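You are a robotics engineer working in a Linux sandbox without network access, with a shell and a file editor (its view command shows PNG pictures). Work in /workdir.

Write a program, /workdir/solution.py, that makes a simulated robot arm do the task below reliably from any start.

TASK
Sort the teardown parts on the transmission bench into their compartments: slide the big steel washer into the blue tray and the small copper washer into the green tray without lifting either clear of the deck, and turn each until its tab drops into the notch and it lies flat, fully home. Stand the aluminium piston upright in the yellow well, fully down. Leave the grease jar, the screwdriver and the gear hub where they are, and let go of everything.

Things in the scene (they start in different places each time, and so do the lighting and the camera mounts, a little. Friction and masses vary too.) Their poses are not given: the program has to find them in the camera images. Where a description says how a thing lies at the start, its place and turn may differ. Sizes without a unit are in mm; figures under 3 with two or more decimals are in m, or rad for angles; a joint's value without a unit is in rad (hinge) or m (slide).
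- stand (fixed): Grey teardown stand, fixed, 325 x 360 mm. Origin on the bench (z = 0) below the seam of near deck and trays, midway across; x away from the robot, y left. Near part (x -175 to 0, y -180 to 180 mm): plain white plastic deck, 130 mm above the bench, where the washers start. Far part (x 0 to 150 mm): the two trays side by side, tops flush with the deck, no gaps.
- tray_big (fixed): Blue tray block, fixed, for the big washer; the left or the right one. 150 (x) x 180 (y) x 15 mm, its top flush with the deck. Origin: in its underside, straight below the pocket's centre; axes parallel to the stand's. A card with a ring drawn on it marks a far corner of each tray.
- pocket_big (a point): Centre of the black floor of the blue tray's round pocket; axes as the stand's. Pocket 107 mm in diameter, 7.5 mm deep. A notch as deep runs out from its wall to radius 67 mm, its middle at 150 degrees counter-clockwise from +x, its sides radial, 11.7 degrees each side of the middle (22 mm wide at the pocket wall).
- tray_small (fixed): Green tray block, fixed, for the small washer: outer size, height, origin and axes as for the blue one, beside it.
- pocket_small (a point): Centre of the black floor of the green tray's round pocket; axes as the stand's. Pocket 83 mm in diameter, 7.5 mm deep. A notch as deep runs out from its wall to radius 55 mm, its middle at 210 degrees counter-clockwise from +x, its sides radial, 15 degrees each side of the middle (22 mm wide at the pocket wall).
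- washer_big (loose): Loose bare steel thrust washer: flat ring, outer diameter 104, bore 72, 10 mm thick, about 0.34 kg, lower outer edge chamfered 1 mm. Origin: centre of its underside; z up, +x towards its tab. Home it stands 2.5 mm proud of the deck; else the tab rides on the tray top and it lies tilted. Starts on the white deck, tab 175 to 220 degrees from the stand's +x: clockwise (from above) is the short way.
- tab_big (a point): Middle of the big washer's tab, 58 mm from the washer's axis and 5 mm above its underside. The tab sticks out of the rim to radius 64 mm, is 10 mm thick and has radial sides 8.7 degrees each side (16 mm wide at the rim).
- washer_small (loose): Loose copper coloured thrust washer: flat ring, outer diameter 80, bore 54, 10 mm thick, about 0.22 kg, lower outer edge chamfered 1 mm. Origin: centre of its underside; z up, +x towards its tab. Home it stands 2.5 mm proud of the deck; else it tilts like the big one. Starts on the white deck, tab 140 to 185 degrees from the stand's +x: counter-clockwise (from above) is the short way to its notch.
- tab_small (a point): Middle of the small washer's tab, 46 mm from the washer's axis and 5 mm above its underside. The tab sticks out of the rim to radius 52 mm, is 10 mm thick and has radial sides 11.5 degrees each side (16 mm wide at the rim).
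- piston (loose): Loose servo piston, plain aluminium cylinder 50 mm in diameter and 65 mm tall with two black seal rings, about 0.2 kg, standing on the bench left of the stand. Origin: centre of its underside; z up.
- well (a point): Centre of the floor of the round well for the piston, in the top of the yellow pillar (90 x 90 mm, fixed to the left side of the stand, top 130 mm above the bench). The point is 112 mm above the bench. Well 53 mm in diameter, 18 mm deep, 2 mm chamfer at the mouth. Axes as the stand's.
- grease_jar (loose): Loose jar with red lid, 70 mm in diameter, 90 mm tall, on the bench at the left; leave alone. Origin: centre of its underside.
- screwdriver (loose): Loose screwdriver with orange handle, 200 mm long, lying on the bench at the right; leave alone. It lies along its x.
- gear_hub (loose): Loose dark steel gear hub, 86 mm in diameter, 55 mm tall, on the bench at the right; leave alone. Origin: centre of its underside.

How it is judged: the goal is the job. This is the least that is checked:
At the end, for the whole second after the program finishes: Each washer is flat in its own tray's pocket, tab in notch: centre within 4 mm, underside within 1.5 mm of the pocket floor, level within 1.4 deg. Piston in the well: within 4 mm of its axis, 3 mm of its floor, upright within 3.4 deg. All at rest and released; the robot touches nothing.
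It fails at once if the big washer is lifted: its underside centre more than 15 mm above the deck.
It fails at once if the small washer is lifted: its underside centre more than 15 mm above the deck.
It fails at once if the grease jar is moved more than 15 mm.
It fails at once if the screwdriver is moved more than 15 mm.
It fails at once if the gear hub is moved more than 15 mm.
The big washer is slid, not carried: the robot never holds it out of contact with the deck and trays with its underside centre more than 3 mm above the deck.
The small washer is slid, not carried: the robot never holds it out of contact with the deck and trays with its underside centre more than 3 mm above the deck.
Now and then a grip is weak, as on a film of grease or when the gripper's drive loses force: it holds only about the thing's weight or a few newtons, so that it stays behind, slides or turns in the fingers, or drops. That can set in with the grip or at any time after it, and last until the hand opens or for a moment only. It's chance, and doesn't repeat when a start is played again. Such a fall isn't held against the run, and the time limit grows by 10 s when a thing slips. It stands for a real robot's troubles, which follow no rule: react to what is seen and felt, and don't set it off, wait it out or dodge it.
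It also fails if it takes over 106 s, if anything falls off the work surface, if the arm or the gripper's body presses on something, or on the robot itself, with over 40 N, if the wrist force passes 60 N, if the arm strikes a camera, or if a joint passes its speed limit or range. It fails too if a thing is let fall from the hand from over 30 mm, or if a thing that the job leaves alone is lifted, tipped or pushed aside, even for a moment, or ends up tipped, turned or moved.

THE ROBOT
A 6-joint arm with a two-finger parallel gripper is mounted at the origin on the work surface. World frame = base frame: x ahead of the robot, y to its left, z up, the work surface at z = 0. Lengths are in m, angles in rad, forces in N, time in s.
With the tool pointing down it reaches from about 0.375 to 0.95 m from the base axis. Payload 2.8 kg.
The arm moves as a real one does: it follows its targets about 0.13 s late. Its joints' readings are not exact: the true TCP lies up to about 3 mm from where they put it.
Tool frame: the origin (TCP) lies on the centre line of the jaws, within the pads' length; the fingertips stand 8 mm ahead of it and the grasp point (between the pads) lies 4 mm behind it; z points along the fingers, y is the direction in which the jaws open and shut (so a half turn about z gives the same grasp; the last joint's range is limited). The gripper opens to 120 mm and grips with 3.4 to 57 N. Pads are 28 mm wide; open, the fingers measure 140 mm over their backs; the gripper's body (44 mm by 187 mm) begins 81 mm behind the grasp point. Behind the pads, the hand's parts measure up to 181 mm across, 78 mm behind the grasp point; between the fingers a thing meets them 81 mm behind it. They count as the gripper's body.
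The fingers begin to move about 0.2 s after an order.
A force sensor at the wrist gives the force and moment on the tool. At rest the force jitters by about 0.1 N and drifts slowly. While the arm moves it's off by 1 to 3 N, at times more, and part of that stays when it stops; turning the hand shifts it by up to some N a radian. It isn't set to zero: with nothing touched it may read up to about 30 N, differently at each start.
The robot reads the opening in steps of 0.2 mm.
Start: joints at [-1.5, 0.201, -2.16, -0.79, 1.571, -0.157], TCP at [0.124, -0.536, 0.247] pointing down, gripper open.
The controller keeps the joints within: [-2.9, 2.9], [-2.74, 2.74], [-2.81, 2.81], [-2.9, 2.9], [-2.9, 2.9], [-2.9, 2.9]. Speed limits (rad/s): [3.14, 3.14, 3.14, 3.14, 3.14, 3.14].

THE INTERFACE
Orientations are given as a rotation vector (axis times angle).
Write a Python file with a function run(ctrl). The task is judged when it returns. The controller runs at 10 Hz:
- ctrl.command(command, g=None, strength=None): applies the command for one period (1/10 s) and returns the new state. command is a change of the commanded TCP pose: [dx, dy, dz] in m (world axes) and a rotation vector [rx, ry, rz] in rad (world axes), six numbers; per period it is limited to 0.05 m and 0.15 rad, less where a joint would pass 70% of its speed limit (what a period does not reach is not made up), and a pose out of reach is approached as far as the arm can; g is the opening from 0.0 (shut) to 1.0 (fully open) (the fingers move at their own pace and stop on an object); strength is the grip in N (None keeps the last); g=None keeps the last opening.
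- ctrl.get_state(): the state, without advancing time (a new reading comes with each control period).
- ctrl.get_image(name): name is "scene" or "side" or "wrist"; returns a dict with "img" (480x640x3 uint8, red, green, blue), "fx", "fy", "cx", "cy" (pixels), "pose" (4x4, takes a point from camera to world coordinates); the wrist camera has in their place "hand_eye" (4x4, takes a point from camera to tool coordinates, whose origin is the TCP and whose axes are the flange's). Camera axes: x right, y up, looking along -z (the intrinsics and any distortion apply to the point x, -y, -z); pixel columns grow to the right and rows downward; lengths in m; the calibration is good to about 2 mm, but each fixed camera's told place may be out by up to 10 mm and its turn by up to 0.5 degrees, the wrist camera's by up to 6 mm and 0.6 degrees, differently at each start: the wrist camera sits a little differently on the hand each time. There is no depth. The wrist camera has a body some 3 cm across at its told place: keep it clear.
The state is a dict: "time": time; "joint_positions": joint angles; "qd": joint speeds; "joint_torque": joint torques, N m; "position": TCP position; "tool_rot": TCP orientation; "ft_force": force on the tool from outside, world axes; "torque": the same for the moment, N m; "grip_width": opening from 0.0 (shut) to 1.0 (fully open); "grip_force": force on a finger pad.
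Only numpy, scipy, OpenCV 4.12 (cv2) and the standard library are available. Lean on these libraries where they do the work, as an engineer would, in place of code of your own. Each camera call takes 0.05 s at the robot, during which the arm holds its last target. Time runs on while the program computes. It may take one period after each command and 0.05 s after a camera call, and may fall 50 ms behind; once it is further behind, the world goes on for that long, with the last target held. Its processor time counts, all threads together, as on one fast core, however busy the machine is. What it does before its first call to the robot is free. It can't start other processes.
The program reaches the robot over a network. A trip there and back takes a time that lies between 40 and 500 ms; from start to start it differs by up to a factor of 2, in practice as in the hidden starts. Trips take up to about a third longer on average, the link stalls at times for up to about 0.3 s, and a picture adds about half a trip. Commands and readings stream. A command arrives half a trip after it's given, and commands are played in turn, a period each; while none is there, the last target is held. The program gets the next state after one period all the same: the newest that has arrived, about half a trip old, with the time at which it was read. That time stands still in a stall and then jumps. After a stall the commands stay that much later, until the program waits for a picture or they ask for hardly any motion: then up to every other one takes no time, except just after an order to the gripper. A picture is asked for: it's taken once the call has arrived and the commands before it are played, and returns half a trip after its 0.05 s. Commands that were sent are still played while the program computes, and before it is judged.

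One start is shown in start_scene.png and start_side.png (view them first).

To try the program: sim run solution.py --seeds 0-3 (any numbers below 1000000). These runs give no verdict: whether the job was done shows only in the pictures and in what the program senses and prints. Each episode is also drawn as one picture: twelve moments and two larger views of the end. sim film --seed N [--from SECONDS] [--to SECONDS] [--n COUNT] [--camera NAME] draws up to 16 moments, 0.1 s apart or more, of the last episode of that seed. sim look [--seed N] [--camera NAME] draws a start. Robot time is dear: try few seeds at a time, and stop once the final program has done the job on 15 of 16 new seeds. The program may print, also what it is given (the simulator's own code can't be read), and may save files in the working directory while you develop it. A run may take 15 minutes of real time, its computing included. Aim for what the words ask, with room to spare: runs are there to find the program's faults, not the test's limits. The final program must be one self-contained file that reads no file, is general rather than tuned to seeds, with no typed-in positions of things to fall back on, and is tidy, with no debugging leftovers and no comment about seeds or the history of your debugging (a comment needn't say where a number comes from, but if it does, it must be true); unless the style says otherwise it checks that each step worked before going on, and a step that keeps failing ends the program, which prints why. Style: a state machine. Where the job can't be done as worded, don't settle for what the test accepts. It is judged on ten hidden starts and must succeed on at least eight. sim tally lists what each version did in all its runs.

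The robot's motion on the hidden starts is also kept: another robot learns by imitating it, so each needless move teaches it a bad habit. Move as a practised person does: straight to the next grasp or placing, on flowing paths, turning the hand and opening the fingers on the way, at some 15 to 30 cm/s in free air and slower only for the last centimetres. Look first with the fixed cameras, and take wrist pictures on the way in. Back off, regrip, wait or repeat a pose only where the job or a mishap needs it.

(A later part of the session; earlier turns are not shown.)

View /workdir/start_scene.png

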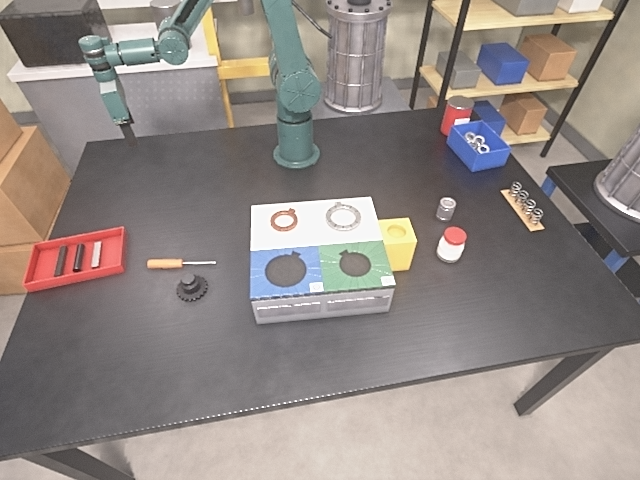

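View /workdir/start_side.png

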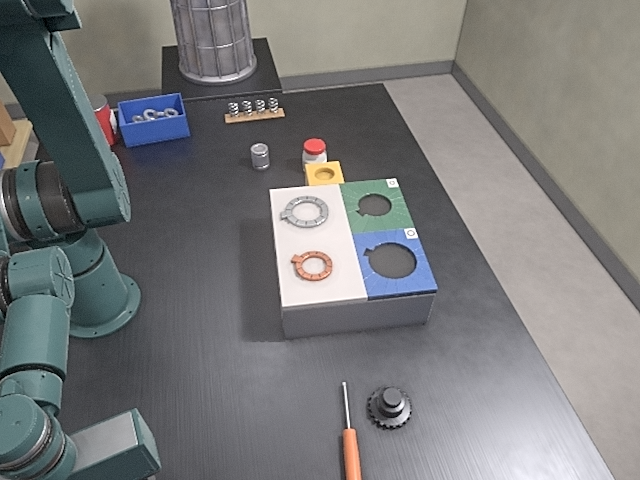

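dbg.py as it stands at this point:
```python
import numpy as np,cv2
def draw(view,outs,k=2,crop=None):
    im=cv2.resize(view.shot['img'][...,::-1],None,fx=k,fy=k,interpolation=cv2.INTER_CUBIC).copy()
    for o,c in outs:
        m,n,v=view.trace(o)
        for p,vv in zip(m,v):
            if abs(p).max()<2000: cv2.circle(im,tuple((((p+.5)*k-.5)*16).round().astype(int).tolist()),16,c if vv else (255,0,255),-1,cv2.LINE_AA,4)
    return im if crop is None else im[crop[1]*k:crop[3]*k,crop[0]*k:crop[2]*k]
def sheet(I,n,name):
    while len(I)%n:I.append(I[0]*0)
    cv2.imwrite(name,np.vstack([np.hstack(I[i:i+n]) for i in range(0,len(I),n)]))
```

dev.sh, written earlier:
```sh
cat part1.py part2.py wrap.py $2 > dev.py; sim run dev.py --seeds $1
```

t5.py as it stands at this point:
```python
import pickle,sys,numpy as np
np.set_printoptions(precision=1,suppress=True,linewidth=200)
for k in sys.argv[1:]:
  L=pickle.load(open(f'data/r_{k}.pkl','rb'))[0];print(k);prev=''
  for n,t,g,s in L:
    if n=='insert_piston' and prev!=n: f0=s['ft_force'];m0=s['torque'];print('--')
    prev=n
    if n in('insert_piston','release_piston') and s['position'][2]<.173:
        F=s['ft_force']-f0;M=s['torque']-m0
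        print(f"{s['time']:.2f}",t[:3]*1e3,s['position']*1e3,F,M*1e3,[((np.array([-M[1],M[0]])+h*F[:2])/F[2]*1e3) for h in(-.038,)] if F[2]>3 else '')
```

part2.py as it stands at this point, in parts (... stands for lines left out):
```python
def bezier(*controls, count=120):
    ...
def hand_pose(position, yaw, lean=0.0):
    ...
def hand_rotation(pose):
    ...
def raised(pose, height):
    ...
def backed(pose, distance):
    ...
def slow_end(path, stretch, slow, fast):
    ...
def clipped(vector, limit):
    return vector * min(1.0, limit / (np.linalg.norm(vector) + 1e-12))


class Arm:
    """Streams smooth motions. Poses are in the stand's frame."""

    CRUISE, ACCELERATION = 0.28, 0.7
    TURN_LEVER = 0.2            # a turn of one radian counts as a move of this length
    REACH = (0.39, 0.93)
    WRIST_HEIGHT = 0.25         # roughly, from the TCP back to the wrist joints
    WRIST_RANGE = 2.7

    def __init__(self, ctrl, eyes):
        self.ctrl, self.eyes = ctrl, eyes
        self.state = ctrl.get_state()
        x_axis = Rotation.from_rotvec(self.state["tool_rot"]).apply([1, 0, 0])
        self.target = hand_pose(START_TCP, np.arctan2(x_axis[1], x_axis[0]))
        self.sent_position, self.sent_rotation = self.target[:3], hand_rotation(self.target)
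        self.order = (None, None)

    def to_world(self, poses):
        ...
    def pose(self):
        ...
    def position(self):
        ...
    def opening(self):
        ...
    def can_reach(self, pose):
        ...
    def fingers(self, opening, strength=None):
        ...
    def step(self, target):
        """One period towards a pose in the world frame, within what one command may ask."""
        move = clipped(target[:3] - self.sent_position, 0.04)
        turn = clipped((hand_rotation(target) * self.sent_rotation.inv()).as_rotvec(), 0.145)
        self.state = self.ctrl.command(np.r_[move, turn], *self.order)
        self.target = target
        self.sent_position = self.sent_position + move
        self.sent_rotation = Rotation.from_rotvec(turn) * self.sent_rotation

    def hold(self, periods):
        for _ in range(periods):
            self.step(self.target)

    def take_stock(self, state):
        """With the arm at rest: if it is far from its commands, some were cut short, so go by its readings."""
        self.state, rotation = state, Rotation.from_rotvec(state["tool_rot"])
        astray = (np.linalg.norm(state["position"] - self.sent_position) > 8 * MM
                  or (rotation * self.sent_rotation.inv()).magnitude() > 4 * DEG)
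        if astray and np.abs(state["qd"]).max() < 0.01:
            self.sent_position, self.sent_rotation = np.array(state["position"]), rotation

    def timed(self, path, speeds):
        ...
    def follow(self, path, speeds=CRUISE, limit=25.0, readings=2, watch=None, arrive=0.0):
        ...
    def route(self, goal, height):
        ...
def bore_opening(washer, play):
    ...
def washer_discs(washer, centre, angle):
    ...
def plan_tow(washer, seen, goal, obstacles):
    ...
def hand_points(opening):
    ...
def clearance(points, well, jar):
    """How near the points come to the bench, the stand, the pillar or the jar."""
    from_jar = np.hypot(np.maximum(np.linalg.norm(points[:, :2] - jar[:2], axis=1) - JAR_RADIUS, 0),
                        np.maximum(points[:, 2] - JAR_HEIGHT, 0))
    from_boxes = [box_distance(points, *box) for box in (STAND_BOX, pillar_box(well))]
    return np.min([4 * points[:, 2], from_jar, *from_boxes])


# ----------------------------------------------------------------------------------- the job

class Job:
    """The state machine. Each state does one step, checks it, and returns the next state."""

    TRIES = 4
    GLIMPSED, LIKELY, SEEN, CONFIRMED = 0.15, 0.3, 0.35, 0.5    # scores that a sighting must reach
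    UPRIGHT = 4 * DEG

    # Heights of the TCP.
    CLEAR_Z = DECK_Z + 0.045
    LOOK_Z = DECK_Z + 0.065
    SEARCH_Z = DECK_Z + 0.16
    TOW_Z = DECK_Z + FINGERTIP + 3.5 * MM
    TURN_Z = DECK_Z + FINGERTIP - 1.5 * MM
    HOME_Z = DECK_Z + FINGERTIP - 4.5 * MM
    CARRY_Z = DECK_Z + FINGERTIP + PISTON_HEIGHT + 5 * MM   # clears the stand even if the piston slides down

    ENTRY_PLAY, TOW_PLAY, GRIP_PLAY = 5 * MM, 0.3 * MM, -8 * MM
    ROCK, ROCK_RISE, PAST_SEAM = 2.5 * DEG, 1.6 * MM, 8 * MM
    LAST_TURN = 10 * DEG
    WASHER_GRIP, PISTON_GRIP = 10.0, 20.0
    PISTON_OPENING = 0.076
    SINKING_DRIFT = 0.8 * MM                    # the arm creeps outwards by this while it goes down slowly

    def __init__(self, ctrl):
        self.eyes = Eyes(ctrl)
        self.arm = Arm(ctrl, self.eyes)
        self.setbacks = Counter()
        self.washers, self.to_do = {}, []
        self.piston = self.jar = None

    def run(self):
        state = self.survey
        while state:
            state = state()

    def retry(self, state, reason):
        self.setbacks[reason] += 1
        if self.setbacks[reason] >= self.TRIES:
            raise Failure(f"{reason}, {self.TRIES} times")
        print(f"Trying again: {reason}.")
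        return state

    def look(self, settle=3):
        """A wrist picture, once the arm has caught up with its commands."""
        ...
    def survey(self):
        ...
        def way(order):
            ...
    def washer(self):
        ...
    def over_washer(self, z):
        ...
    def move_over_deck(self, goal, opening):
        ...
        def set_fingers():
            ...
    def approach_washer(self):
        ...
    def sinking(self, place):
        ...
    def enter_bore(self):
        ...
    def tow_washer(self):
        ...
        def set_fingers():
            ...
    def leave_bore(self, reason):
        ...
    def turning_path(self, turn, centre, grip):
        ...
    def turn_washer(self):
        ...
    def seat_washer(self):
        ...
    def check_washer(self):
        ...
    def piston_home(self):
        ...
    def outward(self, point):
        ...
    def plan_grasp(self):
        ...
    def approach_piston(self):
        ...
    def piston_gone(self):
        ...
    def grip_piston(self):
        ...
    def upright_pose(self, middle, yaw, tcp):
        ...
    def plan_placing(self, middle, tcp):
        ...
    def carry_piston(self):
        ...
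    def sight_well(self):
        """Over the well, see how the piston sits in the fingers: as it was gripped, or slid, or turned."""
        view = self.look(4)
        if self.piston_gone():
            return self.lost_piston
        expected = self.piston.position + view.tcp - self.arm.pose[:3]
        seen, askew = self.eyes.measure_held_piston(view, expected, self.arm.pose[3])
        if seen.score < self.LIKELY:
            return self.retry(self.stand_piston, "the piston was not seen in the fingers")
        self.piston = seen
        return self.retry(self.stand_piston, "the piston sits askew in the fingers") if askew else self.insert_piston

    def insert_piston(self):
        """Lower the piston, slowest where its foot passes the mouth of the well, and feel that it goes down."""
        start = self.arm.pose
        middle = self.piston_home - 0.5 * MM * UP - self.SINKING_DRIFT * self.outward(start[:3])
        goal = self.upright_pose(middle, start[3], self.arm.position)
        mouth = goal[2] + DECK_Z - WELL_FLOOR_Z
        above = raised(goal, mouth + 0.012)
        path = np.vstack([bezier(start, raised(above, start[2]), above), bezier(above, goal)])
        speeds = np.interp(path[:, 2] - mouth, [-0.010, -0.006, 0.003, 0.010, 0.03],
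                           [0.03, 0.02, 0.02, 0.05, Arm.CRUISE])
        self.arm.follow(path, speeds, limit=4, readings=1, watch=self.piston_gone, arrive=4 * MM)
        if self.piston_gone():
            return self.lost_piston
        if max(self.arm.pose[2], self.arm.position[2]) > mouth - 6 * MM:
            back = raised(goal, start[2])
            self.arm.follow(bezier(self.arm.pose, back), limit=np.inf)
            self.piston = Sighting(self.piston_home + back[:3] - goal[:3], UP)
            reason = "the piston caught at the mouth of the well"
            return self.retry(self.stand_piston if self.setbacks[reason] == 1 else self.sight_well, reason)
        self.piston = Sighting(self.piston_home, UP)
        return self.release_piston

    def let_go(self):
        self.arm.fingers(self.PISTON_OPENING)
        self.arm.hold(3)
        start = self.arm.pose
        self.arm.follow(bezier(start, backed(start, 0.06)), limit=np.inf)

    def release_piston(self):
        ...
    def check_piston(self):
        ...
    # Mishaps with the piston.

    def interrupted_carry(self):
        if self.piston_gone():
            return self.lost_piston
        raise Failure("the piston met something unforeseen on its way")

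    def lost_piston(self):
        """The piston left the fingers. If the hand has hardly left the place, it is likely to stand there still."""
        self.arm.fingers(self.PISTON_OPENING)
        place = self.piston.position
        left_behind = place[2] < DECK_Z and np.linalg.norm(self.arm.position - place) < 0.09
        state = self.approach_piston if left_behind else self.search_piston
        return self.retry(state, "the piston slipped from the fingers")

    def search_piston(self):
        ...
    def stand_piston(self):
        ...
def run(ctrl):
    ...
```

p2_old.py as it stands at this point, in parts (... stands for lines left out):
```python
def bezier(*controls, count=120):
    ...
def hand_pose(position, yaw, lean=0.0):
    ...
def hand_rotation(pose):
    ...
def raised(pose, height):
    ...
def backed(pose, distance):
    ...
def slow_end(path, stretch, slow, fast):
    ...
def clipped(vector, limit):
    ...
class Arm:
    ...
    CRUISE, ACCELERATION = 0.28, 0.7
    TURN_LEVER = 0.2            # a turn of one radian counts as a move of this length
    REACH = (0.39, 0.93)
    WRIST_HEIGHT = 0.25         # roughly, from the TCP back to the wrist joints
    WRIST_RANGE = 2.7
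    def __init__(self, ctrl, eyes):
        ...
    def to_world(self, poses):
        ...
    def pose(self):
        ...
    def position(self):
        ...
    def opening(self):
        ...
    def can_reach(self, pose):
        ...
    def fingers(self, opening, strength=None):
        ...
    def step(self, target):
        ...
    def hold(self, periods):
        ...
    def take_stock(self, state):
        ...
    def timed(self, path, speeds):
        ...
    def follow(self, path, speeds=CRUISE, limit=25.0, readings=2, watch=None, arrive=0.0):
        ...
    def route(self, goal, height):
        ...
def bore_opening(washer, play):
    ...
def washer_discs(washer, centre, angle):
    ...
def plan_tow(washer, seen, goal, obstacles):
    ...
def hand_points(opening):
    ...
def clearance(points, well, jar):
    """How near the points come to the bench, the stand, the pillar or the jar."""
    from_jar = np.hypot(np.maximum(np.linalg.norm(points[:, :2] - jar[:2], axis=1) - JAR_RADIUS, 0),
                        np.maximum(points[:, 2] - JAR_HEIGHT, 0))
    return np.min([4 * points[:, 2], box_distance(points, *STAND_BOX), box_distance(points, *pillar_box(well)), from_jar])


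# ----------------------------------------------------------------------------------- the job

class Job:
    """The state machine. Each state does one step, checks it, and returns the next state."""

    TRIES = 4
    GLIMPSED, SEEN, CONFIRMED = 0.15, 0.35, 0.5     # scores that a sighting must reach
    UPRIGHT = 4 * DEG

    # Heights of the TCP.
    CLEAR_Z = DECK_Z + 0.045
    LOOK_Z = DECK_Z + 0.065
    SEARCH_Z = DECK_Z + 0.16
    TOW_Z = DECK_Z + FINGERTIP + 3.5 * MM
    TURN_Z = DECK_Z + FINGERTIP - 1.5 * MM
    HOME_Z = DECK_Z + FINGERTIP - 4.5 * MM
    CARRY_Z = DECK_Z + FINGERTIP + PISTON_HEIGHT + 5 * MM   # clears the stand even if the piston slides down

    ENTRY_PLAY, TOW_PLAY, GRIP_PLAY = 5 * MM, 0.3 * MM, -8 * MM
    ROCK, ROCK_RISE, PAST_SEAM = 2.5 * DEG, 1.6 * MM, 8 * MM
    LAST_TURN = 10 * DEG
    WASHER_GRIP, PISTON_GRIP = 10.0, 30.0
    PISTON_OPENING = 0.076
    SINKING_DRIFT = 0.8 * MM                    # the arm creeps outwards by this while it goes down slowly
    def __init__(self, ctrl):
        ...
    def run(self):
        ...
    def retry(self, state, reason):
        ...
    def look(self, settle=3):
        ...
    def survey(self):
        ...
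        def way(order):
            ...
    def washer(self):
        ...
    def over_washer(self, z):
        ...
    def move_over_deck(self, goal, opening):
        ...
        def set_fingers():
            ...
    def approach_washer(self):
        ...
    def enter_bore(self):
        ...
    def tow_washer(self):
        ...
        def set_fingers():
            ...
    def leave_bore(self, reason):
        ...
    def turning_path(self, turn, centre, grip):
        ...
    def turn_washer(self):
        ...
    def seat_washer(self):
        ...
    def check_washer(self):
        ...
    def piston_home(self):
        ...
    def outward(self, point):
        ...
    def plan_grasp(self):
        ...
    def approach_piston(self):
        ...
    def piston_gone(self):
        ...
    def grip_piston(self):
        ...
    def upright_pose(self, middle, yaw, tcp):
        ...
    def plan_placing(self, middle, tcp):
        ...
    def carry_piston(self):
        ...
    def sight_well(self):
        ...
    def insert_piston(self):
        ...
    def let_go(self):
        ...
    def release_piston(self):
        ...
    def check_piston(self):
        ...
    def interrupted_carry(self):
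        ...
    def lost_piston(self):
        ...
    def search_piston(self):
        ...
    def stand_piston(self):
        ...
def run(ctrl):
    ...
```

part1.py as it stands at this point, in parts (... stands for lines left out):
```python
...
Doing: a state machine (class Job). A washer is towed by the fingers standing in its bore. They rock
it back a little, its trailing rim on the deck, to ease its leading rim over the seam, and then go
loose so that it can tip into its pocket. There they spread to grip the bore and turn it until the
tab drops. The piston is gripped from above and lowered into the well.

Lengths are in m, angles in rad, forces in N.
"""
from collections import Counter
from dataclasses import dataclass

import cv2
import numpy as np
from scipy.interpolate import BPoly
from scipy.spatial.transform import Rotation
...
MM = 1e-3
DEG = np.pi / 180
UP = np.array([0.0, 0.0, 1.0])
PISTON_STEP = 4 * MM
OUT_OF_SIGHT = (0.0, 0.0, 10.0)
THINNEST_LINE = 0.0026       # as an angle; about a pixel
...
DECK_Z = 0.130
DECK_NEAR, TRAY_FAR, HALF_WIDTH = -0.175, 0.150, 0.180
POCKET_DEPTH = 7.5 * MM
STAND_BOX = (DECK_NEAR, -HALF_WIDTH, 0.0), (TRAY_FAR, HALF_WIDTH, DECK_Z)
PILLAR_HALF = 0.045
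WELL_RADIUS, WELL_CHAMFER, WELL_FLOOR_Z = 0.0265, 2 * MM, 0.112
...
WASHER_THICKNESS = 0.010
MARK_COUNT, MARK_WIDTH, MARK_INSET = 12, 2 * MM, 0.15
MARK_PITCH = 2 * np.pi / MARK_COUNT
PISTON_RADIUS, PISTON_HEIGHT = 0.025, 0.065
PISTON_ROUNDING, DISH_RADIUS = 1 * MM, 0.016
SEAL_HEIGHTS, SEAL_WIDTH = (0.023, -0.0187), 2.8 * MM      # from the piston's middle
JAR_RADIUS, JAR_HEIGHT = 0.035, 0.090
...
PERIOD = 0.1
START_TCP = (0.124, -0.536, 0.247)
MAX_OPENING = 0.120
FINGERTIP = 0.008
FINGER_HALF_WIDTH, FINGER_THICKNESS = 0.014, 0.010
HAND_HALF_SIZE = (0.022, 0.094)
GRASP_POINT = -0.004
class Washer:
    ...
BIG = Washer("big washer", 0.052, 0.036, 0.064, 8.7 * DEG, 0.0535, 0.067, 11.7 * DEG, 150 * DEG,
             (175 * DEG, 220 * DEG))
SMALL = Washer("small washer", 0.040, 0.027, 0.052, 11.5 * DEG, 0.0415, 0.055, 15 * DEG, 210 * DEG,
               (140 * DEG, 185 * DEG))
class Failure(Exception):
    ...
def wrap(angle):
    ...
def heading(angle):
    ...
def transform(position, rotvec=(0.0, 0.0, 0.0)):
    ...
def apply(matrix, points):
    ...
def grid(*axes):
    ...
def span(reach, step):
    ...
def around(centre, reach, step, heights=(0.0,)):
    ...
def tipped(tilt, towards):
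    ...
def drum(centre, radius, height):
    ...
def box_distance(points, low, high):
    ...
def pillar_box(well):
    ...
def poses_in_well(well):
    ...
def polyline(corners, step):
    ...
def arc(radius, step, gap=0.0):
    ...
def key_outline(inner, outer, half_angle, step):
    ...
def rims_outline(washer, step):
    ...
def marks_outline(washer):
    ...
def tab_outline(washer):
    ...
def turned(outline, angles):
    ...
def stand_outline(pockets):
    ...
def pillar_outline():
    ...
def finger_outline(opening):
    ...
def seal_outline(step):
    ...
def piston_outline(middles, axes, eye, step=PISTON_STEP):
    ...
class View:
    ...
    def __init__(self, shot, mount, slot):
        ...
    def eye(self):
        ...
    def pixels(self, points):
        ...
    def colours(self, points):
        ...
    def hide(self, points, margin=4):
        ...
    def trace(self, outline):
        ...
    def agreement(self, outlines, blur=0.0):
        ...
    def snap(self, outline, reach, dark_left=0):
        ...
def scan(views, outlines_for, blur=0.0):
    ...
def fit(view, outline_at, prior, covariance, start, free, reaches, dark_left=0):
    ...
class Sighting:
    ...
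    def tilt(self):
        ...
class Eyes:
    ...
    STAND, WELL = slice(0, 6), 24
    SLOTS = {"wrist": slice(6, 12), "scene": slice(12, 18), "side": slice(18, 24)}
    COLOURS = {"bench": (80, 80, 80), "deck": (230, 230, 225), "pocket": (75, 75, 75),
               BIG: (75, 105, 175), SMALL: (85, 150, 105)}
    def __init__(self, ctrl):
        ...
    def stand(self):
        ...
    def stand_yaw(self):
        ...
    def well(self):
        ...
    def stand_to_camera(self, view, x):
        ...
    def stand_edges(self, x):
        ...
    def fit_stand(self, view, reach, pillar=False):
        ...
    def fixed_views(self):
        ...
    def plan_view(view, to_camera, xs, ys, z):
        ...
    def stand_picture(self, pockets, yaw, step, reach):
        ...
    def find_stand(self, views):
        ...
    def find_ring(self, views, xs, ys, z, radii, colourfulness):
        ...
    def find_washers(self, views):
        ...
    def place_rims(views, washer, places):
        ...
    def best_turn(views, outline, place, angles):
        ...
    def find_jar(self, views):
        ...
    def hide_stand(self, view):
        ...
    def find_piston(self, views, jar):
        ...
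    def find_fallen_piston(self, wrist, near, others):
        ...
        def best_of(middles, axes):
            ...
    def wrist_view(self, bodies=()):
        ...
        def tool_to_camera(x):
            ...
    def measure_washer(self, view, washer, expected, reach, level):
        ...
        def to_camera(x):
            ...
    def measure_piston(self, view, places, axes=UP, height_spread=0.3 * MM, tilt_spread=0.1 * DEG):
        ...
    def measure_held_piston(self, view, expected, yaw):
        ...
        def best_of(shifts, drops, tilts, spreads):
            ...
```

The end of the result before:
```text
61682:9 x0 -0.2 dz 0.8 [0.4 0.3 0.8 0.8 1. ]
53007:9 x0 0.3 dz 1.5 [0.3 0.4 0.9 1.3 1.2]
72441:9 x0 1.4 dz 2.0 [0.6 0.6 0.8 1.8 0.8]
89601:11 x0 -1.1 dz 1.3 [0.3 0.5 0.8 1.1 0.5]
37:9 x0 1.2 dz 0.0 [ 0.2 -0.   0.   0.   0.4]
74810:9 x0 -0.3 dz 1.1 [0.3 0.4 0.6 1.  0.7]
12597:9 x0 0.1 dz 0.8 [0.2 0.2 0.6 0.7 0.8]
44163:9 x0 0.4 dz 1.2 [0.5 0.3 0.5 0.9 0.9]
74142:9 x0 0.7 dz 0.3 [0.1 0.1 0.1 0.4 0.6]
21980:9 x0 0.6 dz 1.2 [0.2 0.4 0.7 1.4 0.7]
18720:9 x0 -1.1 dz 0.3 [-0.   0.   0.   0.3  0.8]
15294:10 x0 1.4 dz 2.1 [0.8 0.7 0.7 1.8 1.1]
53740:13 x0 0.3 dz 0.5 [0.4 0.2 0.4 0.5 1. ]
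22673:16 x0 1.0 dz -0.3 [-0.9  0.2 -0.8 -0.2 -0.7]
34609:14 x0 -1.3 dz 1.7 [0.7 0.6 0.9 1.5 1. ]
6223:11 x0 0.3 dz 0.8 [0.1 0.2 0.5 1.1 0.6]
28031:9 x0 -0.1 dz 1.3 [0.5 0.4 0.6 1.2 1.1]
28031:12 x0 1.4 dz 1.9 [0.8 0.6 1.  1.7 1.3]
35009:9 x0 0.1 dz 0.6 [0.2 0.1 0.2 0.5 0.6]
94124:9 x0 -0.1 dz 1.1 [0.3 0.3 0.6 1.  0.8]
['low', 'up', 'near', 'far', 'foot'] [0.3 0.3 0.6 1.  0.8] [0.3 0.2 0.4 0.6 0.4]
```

```bash
cd /workdir && cat > feel.py <<'E'

# development only: feel the walls of the well from inside
Job.PISTON_GRIP=45.
_rel=Job.release_piston;_ins=Job.insert_piston
def insert_piston(self):
    self.n0=len(self.arm.ctrl.log);self.p0=np.array(self.arm.state['position']);return _ins(self)
def release_piston(self):
    a=self.arm;L=a.ctrl.log[self.n0:];zg=a.target[2]
    m=min(L,key=lambda l:abs(l[3]['position'][2]-zg-.019))[3]['position']
    t0=a.target.copy();t0[2]+=.007
    for i in range(6):a.step(t0)
    out=np.r_[t0[:2],0]/np.hypot(*t0[:2]);tan=np.cross(UP,out);W=[]
    for d in(tan,-tan,out,-out):
        f0=np.array(a.state['ft_force']);t=t0.copy()
        for i in range(24):
            t[:3]+=d*.0004;a.step(t.copy())
            if (a.state['ft_force']-f0)@d<-2.5:break
        W.append((a.state['position']-m)@d*1e3)
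        for i in range(5):a.step(t0)
    print('FEEL walls',np.array(W),'entry error tan %.2f out %.2f'%(-(W[0]-W[1])/2,-(W[2]-W[3])/2),'toolx(tan,out)',np.round([heading(t0[3])@tan,heading(t0[3])@out],2).tolist(),'moved tan %.1f'%((m-self.p0)@tan*1e3))
    t0[2]-=.007
    for i in range(4):a.step(t0)
    return _rel(self)
Job.release_piston=release_piston;Job.insert_piston=insert_piston
E
bash dev.sh 103,107,108,109,110 feel.py | grep -v "_washer"
```

```text
seed 103: ran (48.2 s, 1.05 s of it while the program computed)
  peaks (forces smoothed over 0.04 s; joint_speed as a share of its limit): {'wrist_N': 27.68, 'joint_speed': 0.42}
  printed:
      21.2 approach_piston  rel [  65.8  119.2 -112. ] ang 0.0 tilt 0.0 sc 0.86 tcp-obj [  3.5  -2.2 142.3] open 76.0 S [571.8 -82.1  -0.8]
      24.9 sight_well  rel [-0.8  5.6 55.5] ang 0.0 tilt 0.0 sc 0.56 tcp-obj [0.4 0.3 7.1] open 49.4 S [571.5 -82.6  -0.6]
    Trying again: the piston caught at the mouth of the well.
      27.6 sight_well  rel [-0.9  0.1 54.5] ang 0.0 tilt 0.0 sc 0.56 tcp-obj [0.1 0.  7. ] open 49.4 S [571.9 -82.3  -0.2]
    Trying again: the piston caught at the mouth of the well.
      34.7 approach_piston  rel [ -53.6 -134.1   18. ] ang 0.0 tilt 0.0 sc 0.50 tcp-obj [-2.9 -0.3 79.2] open 76.0 S [572.4 -82.8  -0.2]
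      37.7 sight_well  rel [ 0.3 -6.  55.4] ang 0.0 tilt 0.0 sc 0.55 tcp-obj [0.2 0.2 7.4] open 49.4 S [571.8 -82.2  -0.1]
    FEEL walls [ 0.9 -1.1 -0.5  0.6] entry error tan -0.98 out 0.56 toolx(tan,out) [-0.75, -0.66] moved tan 5.9
      46.8 check_piston  rel [ 0.8  1.7 -2.7] ang 0.0 tilt 0.0 sc 0.62 tcp-obj [-2.1 -1.  67.4] open 76.0 S [572.2 -82.1   0.2]
    DONE
    key 53007 H [-3.4  1.1  0.2] [0.3 0.  0.4]
seed 107: ran (36.53 s, 0.47 s of it while the program computed)
  peaks (forces smoothed over 0.04 s; joint_speed as a share of its limit): {'wrist_N': 9.72, 'joint_speed': 0.43}
  printed:
      21.2 approach_piston  rel [ -86.6  103.1 -112. ] ang 0.0 tilt 0.0 sc 0.82 tcp-obj [  1.2   0.5 143.1] open 76.0 S [562.2  48.5  -0.8]
      25.0 sight_well  rel [-3.5  6.1 56.4] ang 0.0 tilt 0.0 sc 0.59 tcp-obj [-0.3 -0.   6.9] open 49.4 S [562.7  47.4  -1. ]
    FEEL walls [ 1.9 -0.6 -0.3 -0.2] entry error tan -1.25 out 0.05 toolx(tan,out) [-1.0, -0.01] moved tan -7.0
      35.1 check_piston  rel [0.3 0.1 0.1] ang 0.0 tilt 0.0 sc 0.53 tcp-obj [-2.2 -0.9 64.4] open 76.0 S [563.1  48.   -0.6]
    DONE
    key 58270 H [-2.8 -0.8  0.5] [-0.1 -0.2 -0.1]
seed 108: ran (36.08 s, 0.49 s of it while the program computed)
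  peaks (forces smoothed over 0.04 s; joint_speed as a share of its limit): {'wrist_N': 7.43, 'joint_speed': 0.41}
  printed:
      21.2 approach_piston  rel [  -5.9  134.1 -112. ] ang 0.0 tilt 0.0 sc 0.84 tcp-obj [  3.2  -3.  142.6] open 76.0 S [ 592.8 -108.5   -1.2]
      25.1 sight_well  rel [ 0.8  6.7 56.1] ang 0.0 tilt 0.0 sc 0.55 tcp-obj [-0.4 -0.5  6.9] open 49.4 S [ 592.  -109.4   -1.2]
    FEEL walls [ 1.9 -0.6  0.6 -0.8] entry error tan -1.25 out -0.68 toolx(tan,out) [-0.97, 0.25] moved tan -6.3
      34.6 check_piston  rel [0.1 0.  1.2] ang 0.0 tilt 0.0 sc 0.67 tcp-obj [-2.  -1.1 63.4] open 76.0 S [ 592.4 -108.9   -0.8]
    DONE
    key 90753 H [-1.1  2.3  2.3] [ 0.1 -0.1  0.5]
seed 109: ran (36.12 s, 0.44 s of it while the program computed)
  peaks (forces smoothed over 0.04 s; joint_speed as a share of its limit): {'wrist_N': 16.19, 'joint_speed': 0.41}
  printed:
      20.3 approach_piston  rel [-276.4   98.1 -112. ] ang 0.0 tilt 0.0 sc 0.91 tcp-obj [  4.3  -0.  143.1] open 76.0 S [622.2  72.7   0.8]
      24.4 sight_well  rel [-1.2  4.7 56.7] ang 0.0 tilt 0.0 sc 0.52 tcp-obj [ 0.3 -0.3  6.3] open 49.4 S [621.4  73.1   0.9]
    FEEL walls [ 1.1 -0.3  0.6 -0.3] entry error tan -0.68 out -0.47 toolx(tan,out) [-0.78, -0.62] moved tan -4.8
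      34.7 check_piston  rel [ 1.3  0.1 -1.7] ang 0.0 tilt 0.0 sc 0.53 tcp-obj [-2.2 -1.2 65.3] open 76.0 S [621.6  73.8   1.2]
    DONE
    key 30246 H [-5.6 -1.4 -0.9] [-0.1  0.1  0.6]
seed 110: ran (37.89 s, 0.42 s of it while the program computed)
  peaks (forces smoothed over 0.04 s; joint_speed as a share of its limit): {'wrist_N': 12.48, 'joint_speed': 0.37}
  printed:
      21.5 approach_piston  rel [  15.5  293.7 -112. ] ang 0.0 tilt 0.0 sc 0.85 tcp-obj [  1.9  -3.9 142.1] open 76.0 S [ 605.  -111.4    0.3]
      25.9 sight_well  rel [ 0.3  5.5 56.4] ang 0.0 tilt 0.0 sc 0.46 tcp-obj [0.1 0.4 5.8] open 49.4 S [ 604.1 -111.6    0.7]
    FEEL walls [ 1.7 -0.9 -0.6  0.4] entry error tan -1.28 out 0.51 toolx(tan,out) [-0.98, -0.21] moved tan -5.4
      36.5 check_piston  rel [ 0.1  0.2 -0.2] ang 0.0 tilt 0.0 sc 0.58 tcp-obj [-1.8 -0.4 63.1] open 76.0 S [ 604.6 -110.8    1.2]
    DONE
    key 93725 H [-1.1  3.8 -2.2] [-0.1 -0.1  0.3]
seed 103 drawn, picture: /workdir/pics/film_69_103.png
seed 107 drawn, picture: /workdir/pics/film_69_107.png
seed 108 drawn, picture: /workdir/pics/film_69_108.png
seed 109 drawn, picture: /workdir/pics/film_69_109.png
seed 110 drawn, picture: /workdir/pics/film_69_110.png
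5 run
```

```bash
cd /workdir && cat > t14.py <<'E'
import pickle,numpy as np,cv2
from dbg import sheet
O=[]
for k in '53007 58270 90753 30246 93725'.split():
    L=pickle.load(open(f'data/r_{k}.pkl','rb'))[0]
    i0=[i for i,l in enumerate(L) if l[0]=='release_piston'][0];I=[l for l in L[i0-22:i0] if l[0]=='insert_piston'];zg=I[-1][1][2]
    m=min(I,key=lambda l:abs(l[3]['position'][2]-zg-.019))[3];f0=m['ft_force'];m=m['position']
    out=np.r_[m[:2],0]/np.hypot(*m[:2]);tan=np.cross([0,0,1],out)
    R=[l for l in L[i0+6:] if l[0]=='release_piston' and abs(l[1][2]-zg-.007)<1e-4]
    for d,n in((tan,'tan'),(out,'out')):
        im=np.full((400,400,3),255,np.uint8)
        for x in range(-4,5):cv2.line(im,(200+50*x,0),(200+50*x,400),(200,200,200) if x else (0,0,0))
        cv2.line(im,(0,200),(400,200),(0,0,0))
        P=[(int(200+5e4*(l[3]['position']-m)@d),int(200-25*(l[3]['ft_force']-f0)@d)) for l in R]
        for j in range(len(P)-1):cv2.line(im,P[j],P[j+1],(255-int(255*j/len(P)),0,int(255*j/len(P))),2)
        cv2.putText(im,k+n,(5,20),0,.7,(0,0,0),2);O.append(im)
sheet(O[::2]+O[1::2],5,'m.png')
E
python3 t14.py; python3 t5.py 53007 | head -28
```

View /workdir/m.png

```text
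53007
--
25.79 [515.5 138.  166.9] [516.3 138.2 170.8] [0.3 0.1 0.6] [ -9.7  18.9 -12. ] 
25.85 [515.5 138.  164.9] [516.2 138.2 169.5] [-0.   0.1  0.6] [ -5.5   9.9 -18.5] 
26.00 [515.6 138.  163. ] [516.8 138.5 167.2] [-3.3  1.   7.7] [-37.2 829.7 -76.3] [array([-91.3,  -9.8])]
26.10 [516.2 138.2 169.5] [517.6 138.8 166.6] [-4.6  2.  12. ] [ 107.  1123.8 -132.3] [array([-79.3,   2.6])]
26.20 [516.2 138.2 169.5] [518.5 139.7 165.7] [-3.9  3.6 13.8] [ 482.2 1019.2  -49. ] [array([-62.8,  24.9])]
26.29 [516.2 138.2 169.5] [517.3 139.6 163.3] [ 4.4  3.5 -3.6] [  910.  -1072.5    -4.5] 
26.40 [516.2 138.2 169.5] [516.5 139.2 164.9] [ 6.8  2.3 -2.8] [  678.5 -1728.2    26.9] 
26.50 [516.1 138.2 172.4] [516.2 139.2 165.9] [ 7.4  3.  -2.9] [  722.9 -1839.9    -2.8] 
26.60 [515.9 138.2 181.4] [515.9 138.8 166.3] [ 9.   2.1 -4.3] [  510.  -2264.2    31. ] 
26.70 [515.6 138.1 194.7] [513.5 138.1 168.2] [ 0.6  1.1 -0.4] [-58.  -18.8 -15.1] 
--
28.47 [515.6 138.  167.2] [516.6 138.2 170.9] [ 0.7 -0.   0.5] [-6.   1.  12.1] 
28.57 [515.6 138.  165.2] [516.4 138.2 168.7] [0.2 0.1 1. ] [-9.9 17.2 20.6] 
28.68 [515.6 138.  163.3] [516.8 138.6 167. ] [0.6 1.2 3.1] [162.2   3.7   7.9] [array([-8.3, 36.8])]
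28.77 [515.6 138.  161.2] [517.3 139.  165.8] [-1.9  1.9  9. ] [321.9 706.5 -33. ] [array([-70.5,  27.5])]
28.88 [516.8 138.6 167. ] [517.2 139.  163.6] [2.8 2.2 1.7] [ 551.  -501.6   30.1] 
28.98 [516.8 138.6 167. ] [517.  139.1 161. ] [3.5 2.7 2.8] [ 707.6 -769.3   25.4] 
29.07 [516.8 138.6 167. ] [516.7 138.9 160.6] [ 6.6  3.5 -1.6] [  750.2 -1548.3    50.5] 
29.18 [516.8 138.6 167. ] [516.  138.6 161.7] [ 8.5  3.3 -2.8] [  684.7 -2038.     17.3] 
29.27 [516.7 138.5 170.2] [515.7 138.3 162.1] [ 9.5  2.9 -2.6] [  637.8 -2289.9    37.6] 
29.38 [516.4 138.4 179.7] [515.1 137.6 162.9] [ 9.8  1.9 -3.5] [  382.9 -2494.9    28.2] 
29.48 [515.8 138.2 194. ] [514.6 137.4 167.8] [ 9.5  0.8 -3.8] [  303.5 -2261.3    -8.4] 
--
38.63 [516.1 138.3 167.9] [517.1 138.5 171.1] [ 0.2 -0.1  0.1] [-3.4  4.8 -6.7] 
38.74 [516.1 138.3 165.9] [516.8 138.4 168.8] [ 0.3 -0.1  0.5] [ -3.7  -6.4 -15.5] 
38.84 [516.1 138.3 163.9] [516.9 138.5 167. ] [-0.   0.2  0.6] [ 36.2 -27.7 -13.7]
```

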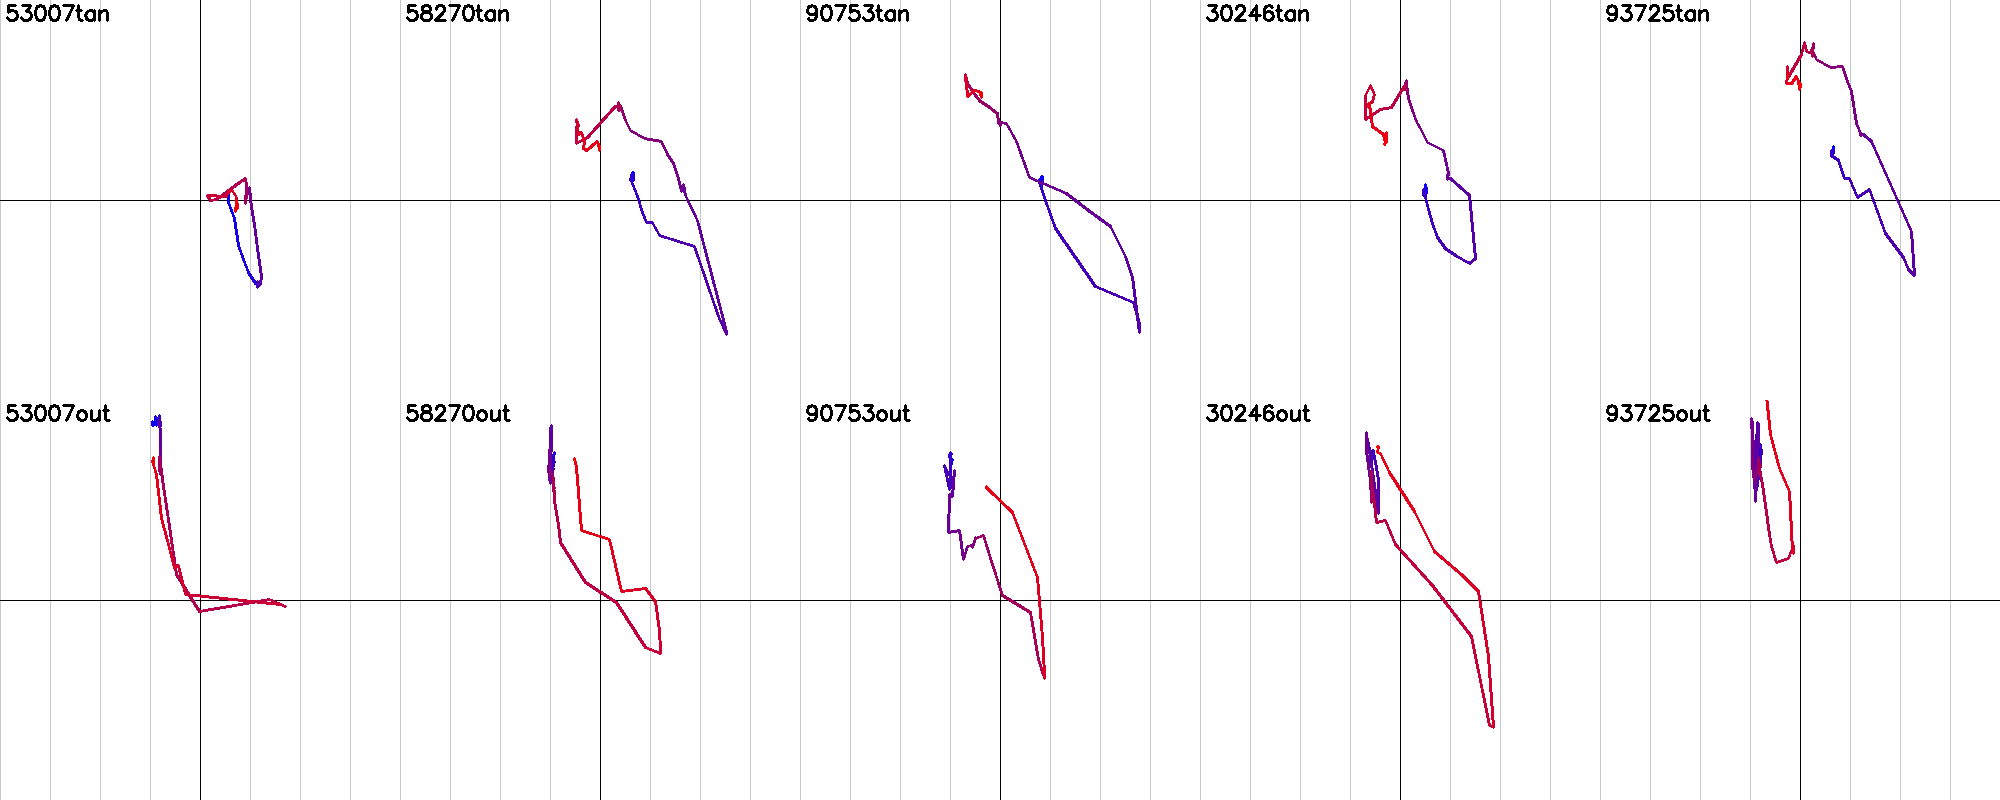

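```bash
cd /workdir && python3 - <<'E'
def rep(a,b):
    global s
    assert s.count(a)==1,a
    s=s.replace(a,b)
s=open('part2.py').read()
rep("""    WRIST_RANGE = 2.7
""","""    WRIST_RANGE = 2.7
    SENSOR_HEIGHT = 0.212       # from the TCP back to the force sensor
""")
rep("""        self.order = (None, None)
""","""        self.order = (None, None)
        self.felt = deque(maxlen=8)     # the latest readings of force and moment
""")
rep("""        self.target = target
        self.sent_position =""","""        self.felt.append(np.r_[self.state["ft_force"], self.state["torque"]])
        self.target = target
        self.sent_position =""")
rep("""    def take_stock(""","""    def touched_side(self, depth):
        \"\"\"Just after a touch from below, `depth` under the TCP: the direction from the tool's axis to the contact.\"\"\"
        felt = np.array(self.felt)
        force, moment = np.split(felt[felt[:, 2].argmax()] - felt[0], 2)
        tipping = moment + np.cross((self.SENSOR_HEIGHT + depth) * UP, force)
        return heading(np.arctan2(tipping[0], -tipping[1]) - self.eyes.stand_yaw)

    def take_stock(""")
rep("10.0, 20.0","10.0, 30.0")
rep("""    SINKING_DRIFT = 0.8 * MM                    # the arm creeps outwards by this while it goes down slowly
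""","""    SINKING_DRIFT = 0.4 * MM    # the arm creeps outwards while it goes down slowly
    SIGHT_BIAS = 0.9 * MM       # the held piston lies further to the camera's side than it looks
    NUDGE = 1.5 * MM
""")
rep("        self.piston = self.jar = None\n","        self.piston = self.jar = None\n        self.seated = None      # the hand's pose with the piston down in the well\n")
a=s.index("""        return self.retry(self.stand_piston, "the piston sits askew""");b=s.index("    def let_go")
s=s[:a]+'''        if askew:
            return self.retry(self.stand_piston, "the piston sits askew in the fingers")
        yaw = self.arm.pose[3]
        allowance = 0.5 * MM * UP + self.SIGHT_BIAS * heading(yaw) + self.SINKING_DRIFT * self.outward(view.tcp)
        self.seated = self.upright_pose(self.piston_home - allowance, yaw, view.tcp)
        return self.insert_piston

    def insert_piston(self):
        """Lower the piston, slowest where its foot passes the mouth of the well, and feel that it goes down."""
        start, goal = self.arm.pose, self.seated
        mouth = goal[2] + DECK_Z - WELL_FLOOR_Z
        above = raised(goal, mouth + 0.010)
        path = np.vstack([bezier(start, raised(above, start[2]), above), bezier(above, goal)])
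        speeds = np.interp(path[:, 2] - mouth, [-0.010, -0.006, 0.003, 0.010, 0.03],
                           [0.03, 0.02, 0.02, 0.05, Arm.CRUISE])
        self.arm.follow(path, speeds, limit=5, readings=1, watch=self.piston_gone, arrive=4 * MM)
        if self.piston_gone():
            return self.lost_piston
        if max(self.arm.pose[2], self.arm.position[2]) > mouth - 6 * MM:
            return self.free_piston
        self.piston = Sighting(self.piston_home, UP)
        return self.release_piston

'''+s[b:]
rep("""    def lost_piston(self):""",'''    def free_piston(self):
        """Lift the piston off the mouth and aim away from the side that touched; every third time, take it anew."""
        self.seated[:3] -= self.NUDGE * self.arm.touched_side(self.seated[2] - WELL_FLOOR_Z)
        reason = "the piston caught at the mouth of the well"
        regrip = self.setbacks[reason] % 3 == 2
        clear = raised(self.seated, self.CARRY_Z if regrip else self.seated[2] + DECK_Z - WELL_FLOOR_Z + 0.012)
        self.arm.follow(bezier(self.arm.pose, clear), limit=np.inf)
        self.arm.hold(3)
        self.piston = Sighting(self.piston_home + (clear - self.seated)[:3], UP)
        return self.retry(self.stand_piston if regrip else self.insert_piston, reason, tries=6)

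    def lost_piston(self):''')
rep("""    def retry(self, state, reason):
        self.setbacks[reason] += 1
        if self.setbacks[reason] >= self.TRIES:
            raise Failure(f"{reason}, {self.TRIES} times")""","""    def retry(self, state, reason, tries=4):
        self.setbacks[reason] += 1
        if self.setbacks[reason] >= tries:
            raise Failure(f"{reason}, {tries} times")""")
rep("    TRIES = 4\n","")
open('part2.py','w').write(s)
s=open('part1.py').read()
rep("import Counter","import Counter, deque")
open('part1.py','w').write(s)
E
cat > off.py <<'E'

# development only: first insertion 3 mm off, in a direction that differs from start to start; washers skipped
_ins=Job.insert_piston;_sv=Job.survey;_ts=Arm.touched_side
def insert_piston(self):
    if not getattr(self,'done',0):
        self.done=True;a=int(self.jar[0]*1e3)*1.3;self.seated[:3]+=.003*heading(a);print('off towards',round(a/DEG%360))
    return _ins(self)
def survey(self):
    r=_sv(self);self.to_do=self.to_do[-1:];return r
def touched_side(self,d):
    o=_ts(self,d);print('touched',round(np.arctan2(o[1],o[0])/DEG%360));return o
Job.insert_piston=insert_piston;Job.survey=survey;Arm.touched_side=touched_side
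E
python3 - <<'E'
import numpy as np
for r in([.025,0],[0,.025]):
    F=np.array([-3,2,10.]);M=np.cross(np.r_[r,-.25],F);t=M+np.cross([0,0,.25],F);print(np.degrees(np.arctan2(t[0],-t[1])))
E
bash dev.sh 103,104,107,108 off.py | grep -v "_washer"
```

```text
0.0
90.0
seed 103: ran (23.96 s, 0.36 s of it while the program computed)
  peaks (forces smoothed over 0.04 s; joint_speed as a share of its limit): {'wrist_N': 15.85, 'joint_speed': 0.31}
  printed:
      11.8 approach_piston  rel [  65.5  118.9 -112. ] ang 0.0 tilt 0.0 sc 0.86 tcp-obj [  3.6  -2.3 142.4] open 76.0 S [571.9 -81.7  -0.3]
      15.4 sight_well  rel [-0.7  5.5 55.5] ang 0.0 tilt 0.0 sc 0.59 tcp-obj [0.2 0.7 7.4] open 49.6 S [571.3 -82.5  -0.3]
    off towards 199
    touched 198
    Trying again: the piston caught at the mouth of the well.
    touched 289
    Trying again: the piston caught at the mouth of the well.
      22.6 check_piston  rel [ 0.6  1.4 -0.5] ang 0.0 tilt 0.0 sc 0.72 tcp-obj [-0.8  1.5 73.3] open 76.0 S [571.6 -82.2  -0. ]
    DONE
    key 53007 H [-3.9  1.4  0.3] [ 0.2 -0.1  0.4]
seed 104: ran (35.87 s, 0.55 s of it while the program computed)
  peaks (forces smoothed over 0.04 s; joint_speed as a share of its limit): {'wrist_N': 27.79, 'joint_speed': 0.37}
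  printed:
      12.3 approach_piston  rel [ -90.2  182.9 -112. ] ang 0.0 tilt 0.0 sc 0.91 tcp-obj [  1.5  -3.2 142.1] open 76.0 S [558.  -51.9  -0.2]
      16.3 sight_well  rel [-0.3  4.9 55.7] ang 0.0 tilt 0.0 sc 0.33 tcp-obj [0.2 0.8 7.2] open 49.6 S [557.  -52.1  -0.1]
    off towards 273
    touched 332
    Trying again: the piston caught at the mouth of the well.
    touched 299
    Trying again: the piston caught at the mouth of the well.
    touched 323
    Trying again: the piston caught at the mouth of the well.
      27.9 approach_piston  rel [ -64.9 -138.5   18. ] ang 0.0 tilt 0.0 sc 0.47 tcp-obj [ 7.   4.3 79.4] open 76.0 S [557.7 -52.5   0. ]
      31.2 sight_well  rel [ 2.5 -4.7 55. ] ang 0.0 tilt 0.0 sc 0.38 tcp-obj [-0.3 -0.7  7.7] open 49.6 S [557.5 -51.4   0.2]
      34.5 check_piston  rel [ 0.1  1.6 -1. ] ang 0.0 tilt 0.0 sc 0.64 tcp-obj [-1.3 -1.4 66.3] open 76.0 S [557.7 -51.4   0.4]
    DONE
    key 28031 H [ 0.6  2.6 -1. ] [ 0.  -0.1  0.2]
seed 107: ran (65.38 s, 1.23 s of it while the program computed)
  peaks (forces smoothed over 0.04 s; joint_speed as a share of its limit): {'wrist_N': 38.06, 'joint_speed': 0.43}
  printed:
      13.2 approach_piston  rel [ -86.2  103.7 -112. ] ang 0.0 tilt 0.0 sc 0.79 tcp-obj [ -0.9  -0.6 143. ] open 76.0 S [561.6  47.9  -0.8]
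      16.9 sight_well  rel [-3.8  5.7 56.8] ang 0.0 tilt 0.0 sc 0.58 tcp-obj [-0.2  0.4  6.3] open 49.6 S [562.4  47.   -0.9]
    off towards 137
    touched 75
    Trying again: the piston caught at the mouth of the well.
    touched 83
    Trying again: the piston caught at the mouth of the well.
    touched 153
    Trying again: the piston caught at the mouth of the well.
      27.5 approach_piston  rel [ -70.8 -132.6   18. ] ang 0.0 tilt 0.0 sc 0.45 tcp-obj [12.9 -3.3 78.9] open 76.0 S [562.7  47.2  -0.5]
      30.7 sight_well  rel [ 3.9 -6.4 61. ] ang 0.0 tilt 14.9 sc 0.51 tcp-obj [-1.3  1.6  2.1] open 49.6 S [562.3  47.2  -0.5]
    Trying again: the piston sits askew in the fingers.
      36.0 approach_piston  rel [ -69.8 -131.7   18. ] ang 0.0 tilt 0.0 sc 0.41 tcp-obj [13.3 -3.8 80.2] open 76.0 S [562.3  47.2  -0.4]
      39.3 sight_well  rel [ 5.4 -9.6 56.4] ang 0.0 tilt 12.0 sc 0.50 tcp-obj [-3.4  4.9  6.7] open 49.8 S [562.2  47.1  -0.4]
    Trying again: the piston sits askew in the fingers.
      44.2 approach_piston  rel [ -70.2 -132.2   18. ] ang 0.0 tilt 0.0 sc 0.41 tcp-obj [13.2 -3.  80. ] open 76.0 S [562.4  47.   -0.3]
      47.5 sight_well  rel [ 0.8 -4.3 57.2] ang 0.0 tilt 0.0 sc 0.30 tcp-obj [ 1.3 -0.5  5.9] open 49.9 S [562.2  46.9  -0.3]
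    Trying again: the piston was not seen in the fingers.
      52.2 approach_piston  rel [ -68.7 -132.7   18. ] ang 0.0 tilt 0.0 sc 0.39 tcp-obj [10.6 -2.3 79. ] open 76.0 S [562.7  46.7  -0. ]
      55.5 sight_well  rel [ 6.1 -9.6 57.8] ang 0.0 tilt 15.8 sc 0.51 tcp-obj [-3.3  4.7  5.3] open 49.8 S [562.1  46.8  -0.1]
    Trying again: the piston sits askew in the fingers.
      60.6 approach_piston  rel [ -69.1 -131.7   18. ] ang 0.0 tilt 0.0 sc 0.40 tcp-obj [12.5 -3.9 80.4] open 76.0 S [562.4  46.7  -0. ]
      63.9 sight_well  rel [ 5.1 -8.7 57.3] ang 0.0 tilt 12.0 sc 0.48 tcp-obj [-2.9  3.9  5.6] open 49.8 S [562.1  46.7  -0. ]
    FAIL the piston sits askew in the fingers, 4 times
    key 58270 H [-2.7 -0.8  0.7] [-0.1 -0.3 -0.3]
seed 108: ran (35.45 s, 0.47 s of it while the program computed)
  peaks (forces smoothed over 0.04 s; joint_speed as a share of its limit): {'wrist_N': 22.86, 'joint_speed': 0.41}
  printed:
      12.7 approach_piston  rel [  -5.   134.1 -112. ] ang 0.0 tilt 0.0 sc 0.83 tcp-obj [  1.   -3.2 141.1] open 76.0 S [ 592.1 -108.8   -0.3]
      16.5 sight_well  rel [-0.   6.9 56.1] ang 0.0 tilt 0.0 sc 0.55 tcp-obj [ 0.2 -0.6  7.1] open 49.6 S [ 591.9 -109.8   -0.4]
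    off towards 87
    touched 356
    Trying again: the piston caught at the mouth of the well.
    touched 49
    Trying again: the piston caught at the mouth of the well.
    touched 61
    Trying again: the piston caught at the mouth of the well.
      27.6 approach_piston  rel [ -64.4 -129.7   18. ] ang 0.0 tilt 0.0 sc 0.57 tcp-obj [ 6.  -5.3 79.5] open 76.0 S [ 592.7 -110.    -0.3]
      30.8 sight_well  rel [ 1.6 -4.5 55.9] ang 0.0 tilt 0.0 sc 0.56 tcp-obj [ 0.2 -0.8  7. ] open 49.6 S [ 592.2 -109.6   -0.3]
      34.1 check_piston  rel [-0.2  1.   1.4] ang 0.0 tilt 0.0 sc 0.68 tcp-obj [-1.5 -1.1 63. ] open 76.0 S [ 592.5 -109.5   -0. ]
    DONE
    key 90753 H [-0.7  2.4  3.2] [ 0.1 -0.1  0.5]
seed 103 drawn, picture: /workdir/pics/film_73_103.png
seed 104 drawn, picture: /workdir/pics/film_73_104.png
seed 107 drawn, picture: /workdir/pics/film_73_107.png
seed 108 drawn, picture: /workdir/pics/film_73_108.png
4 run
```

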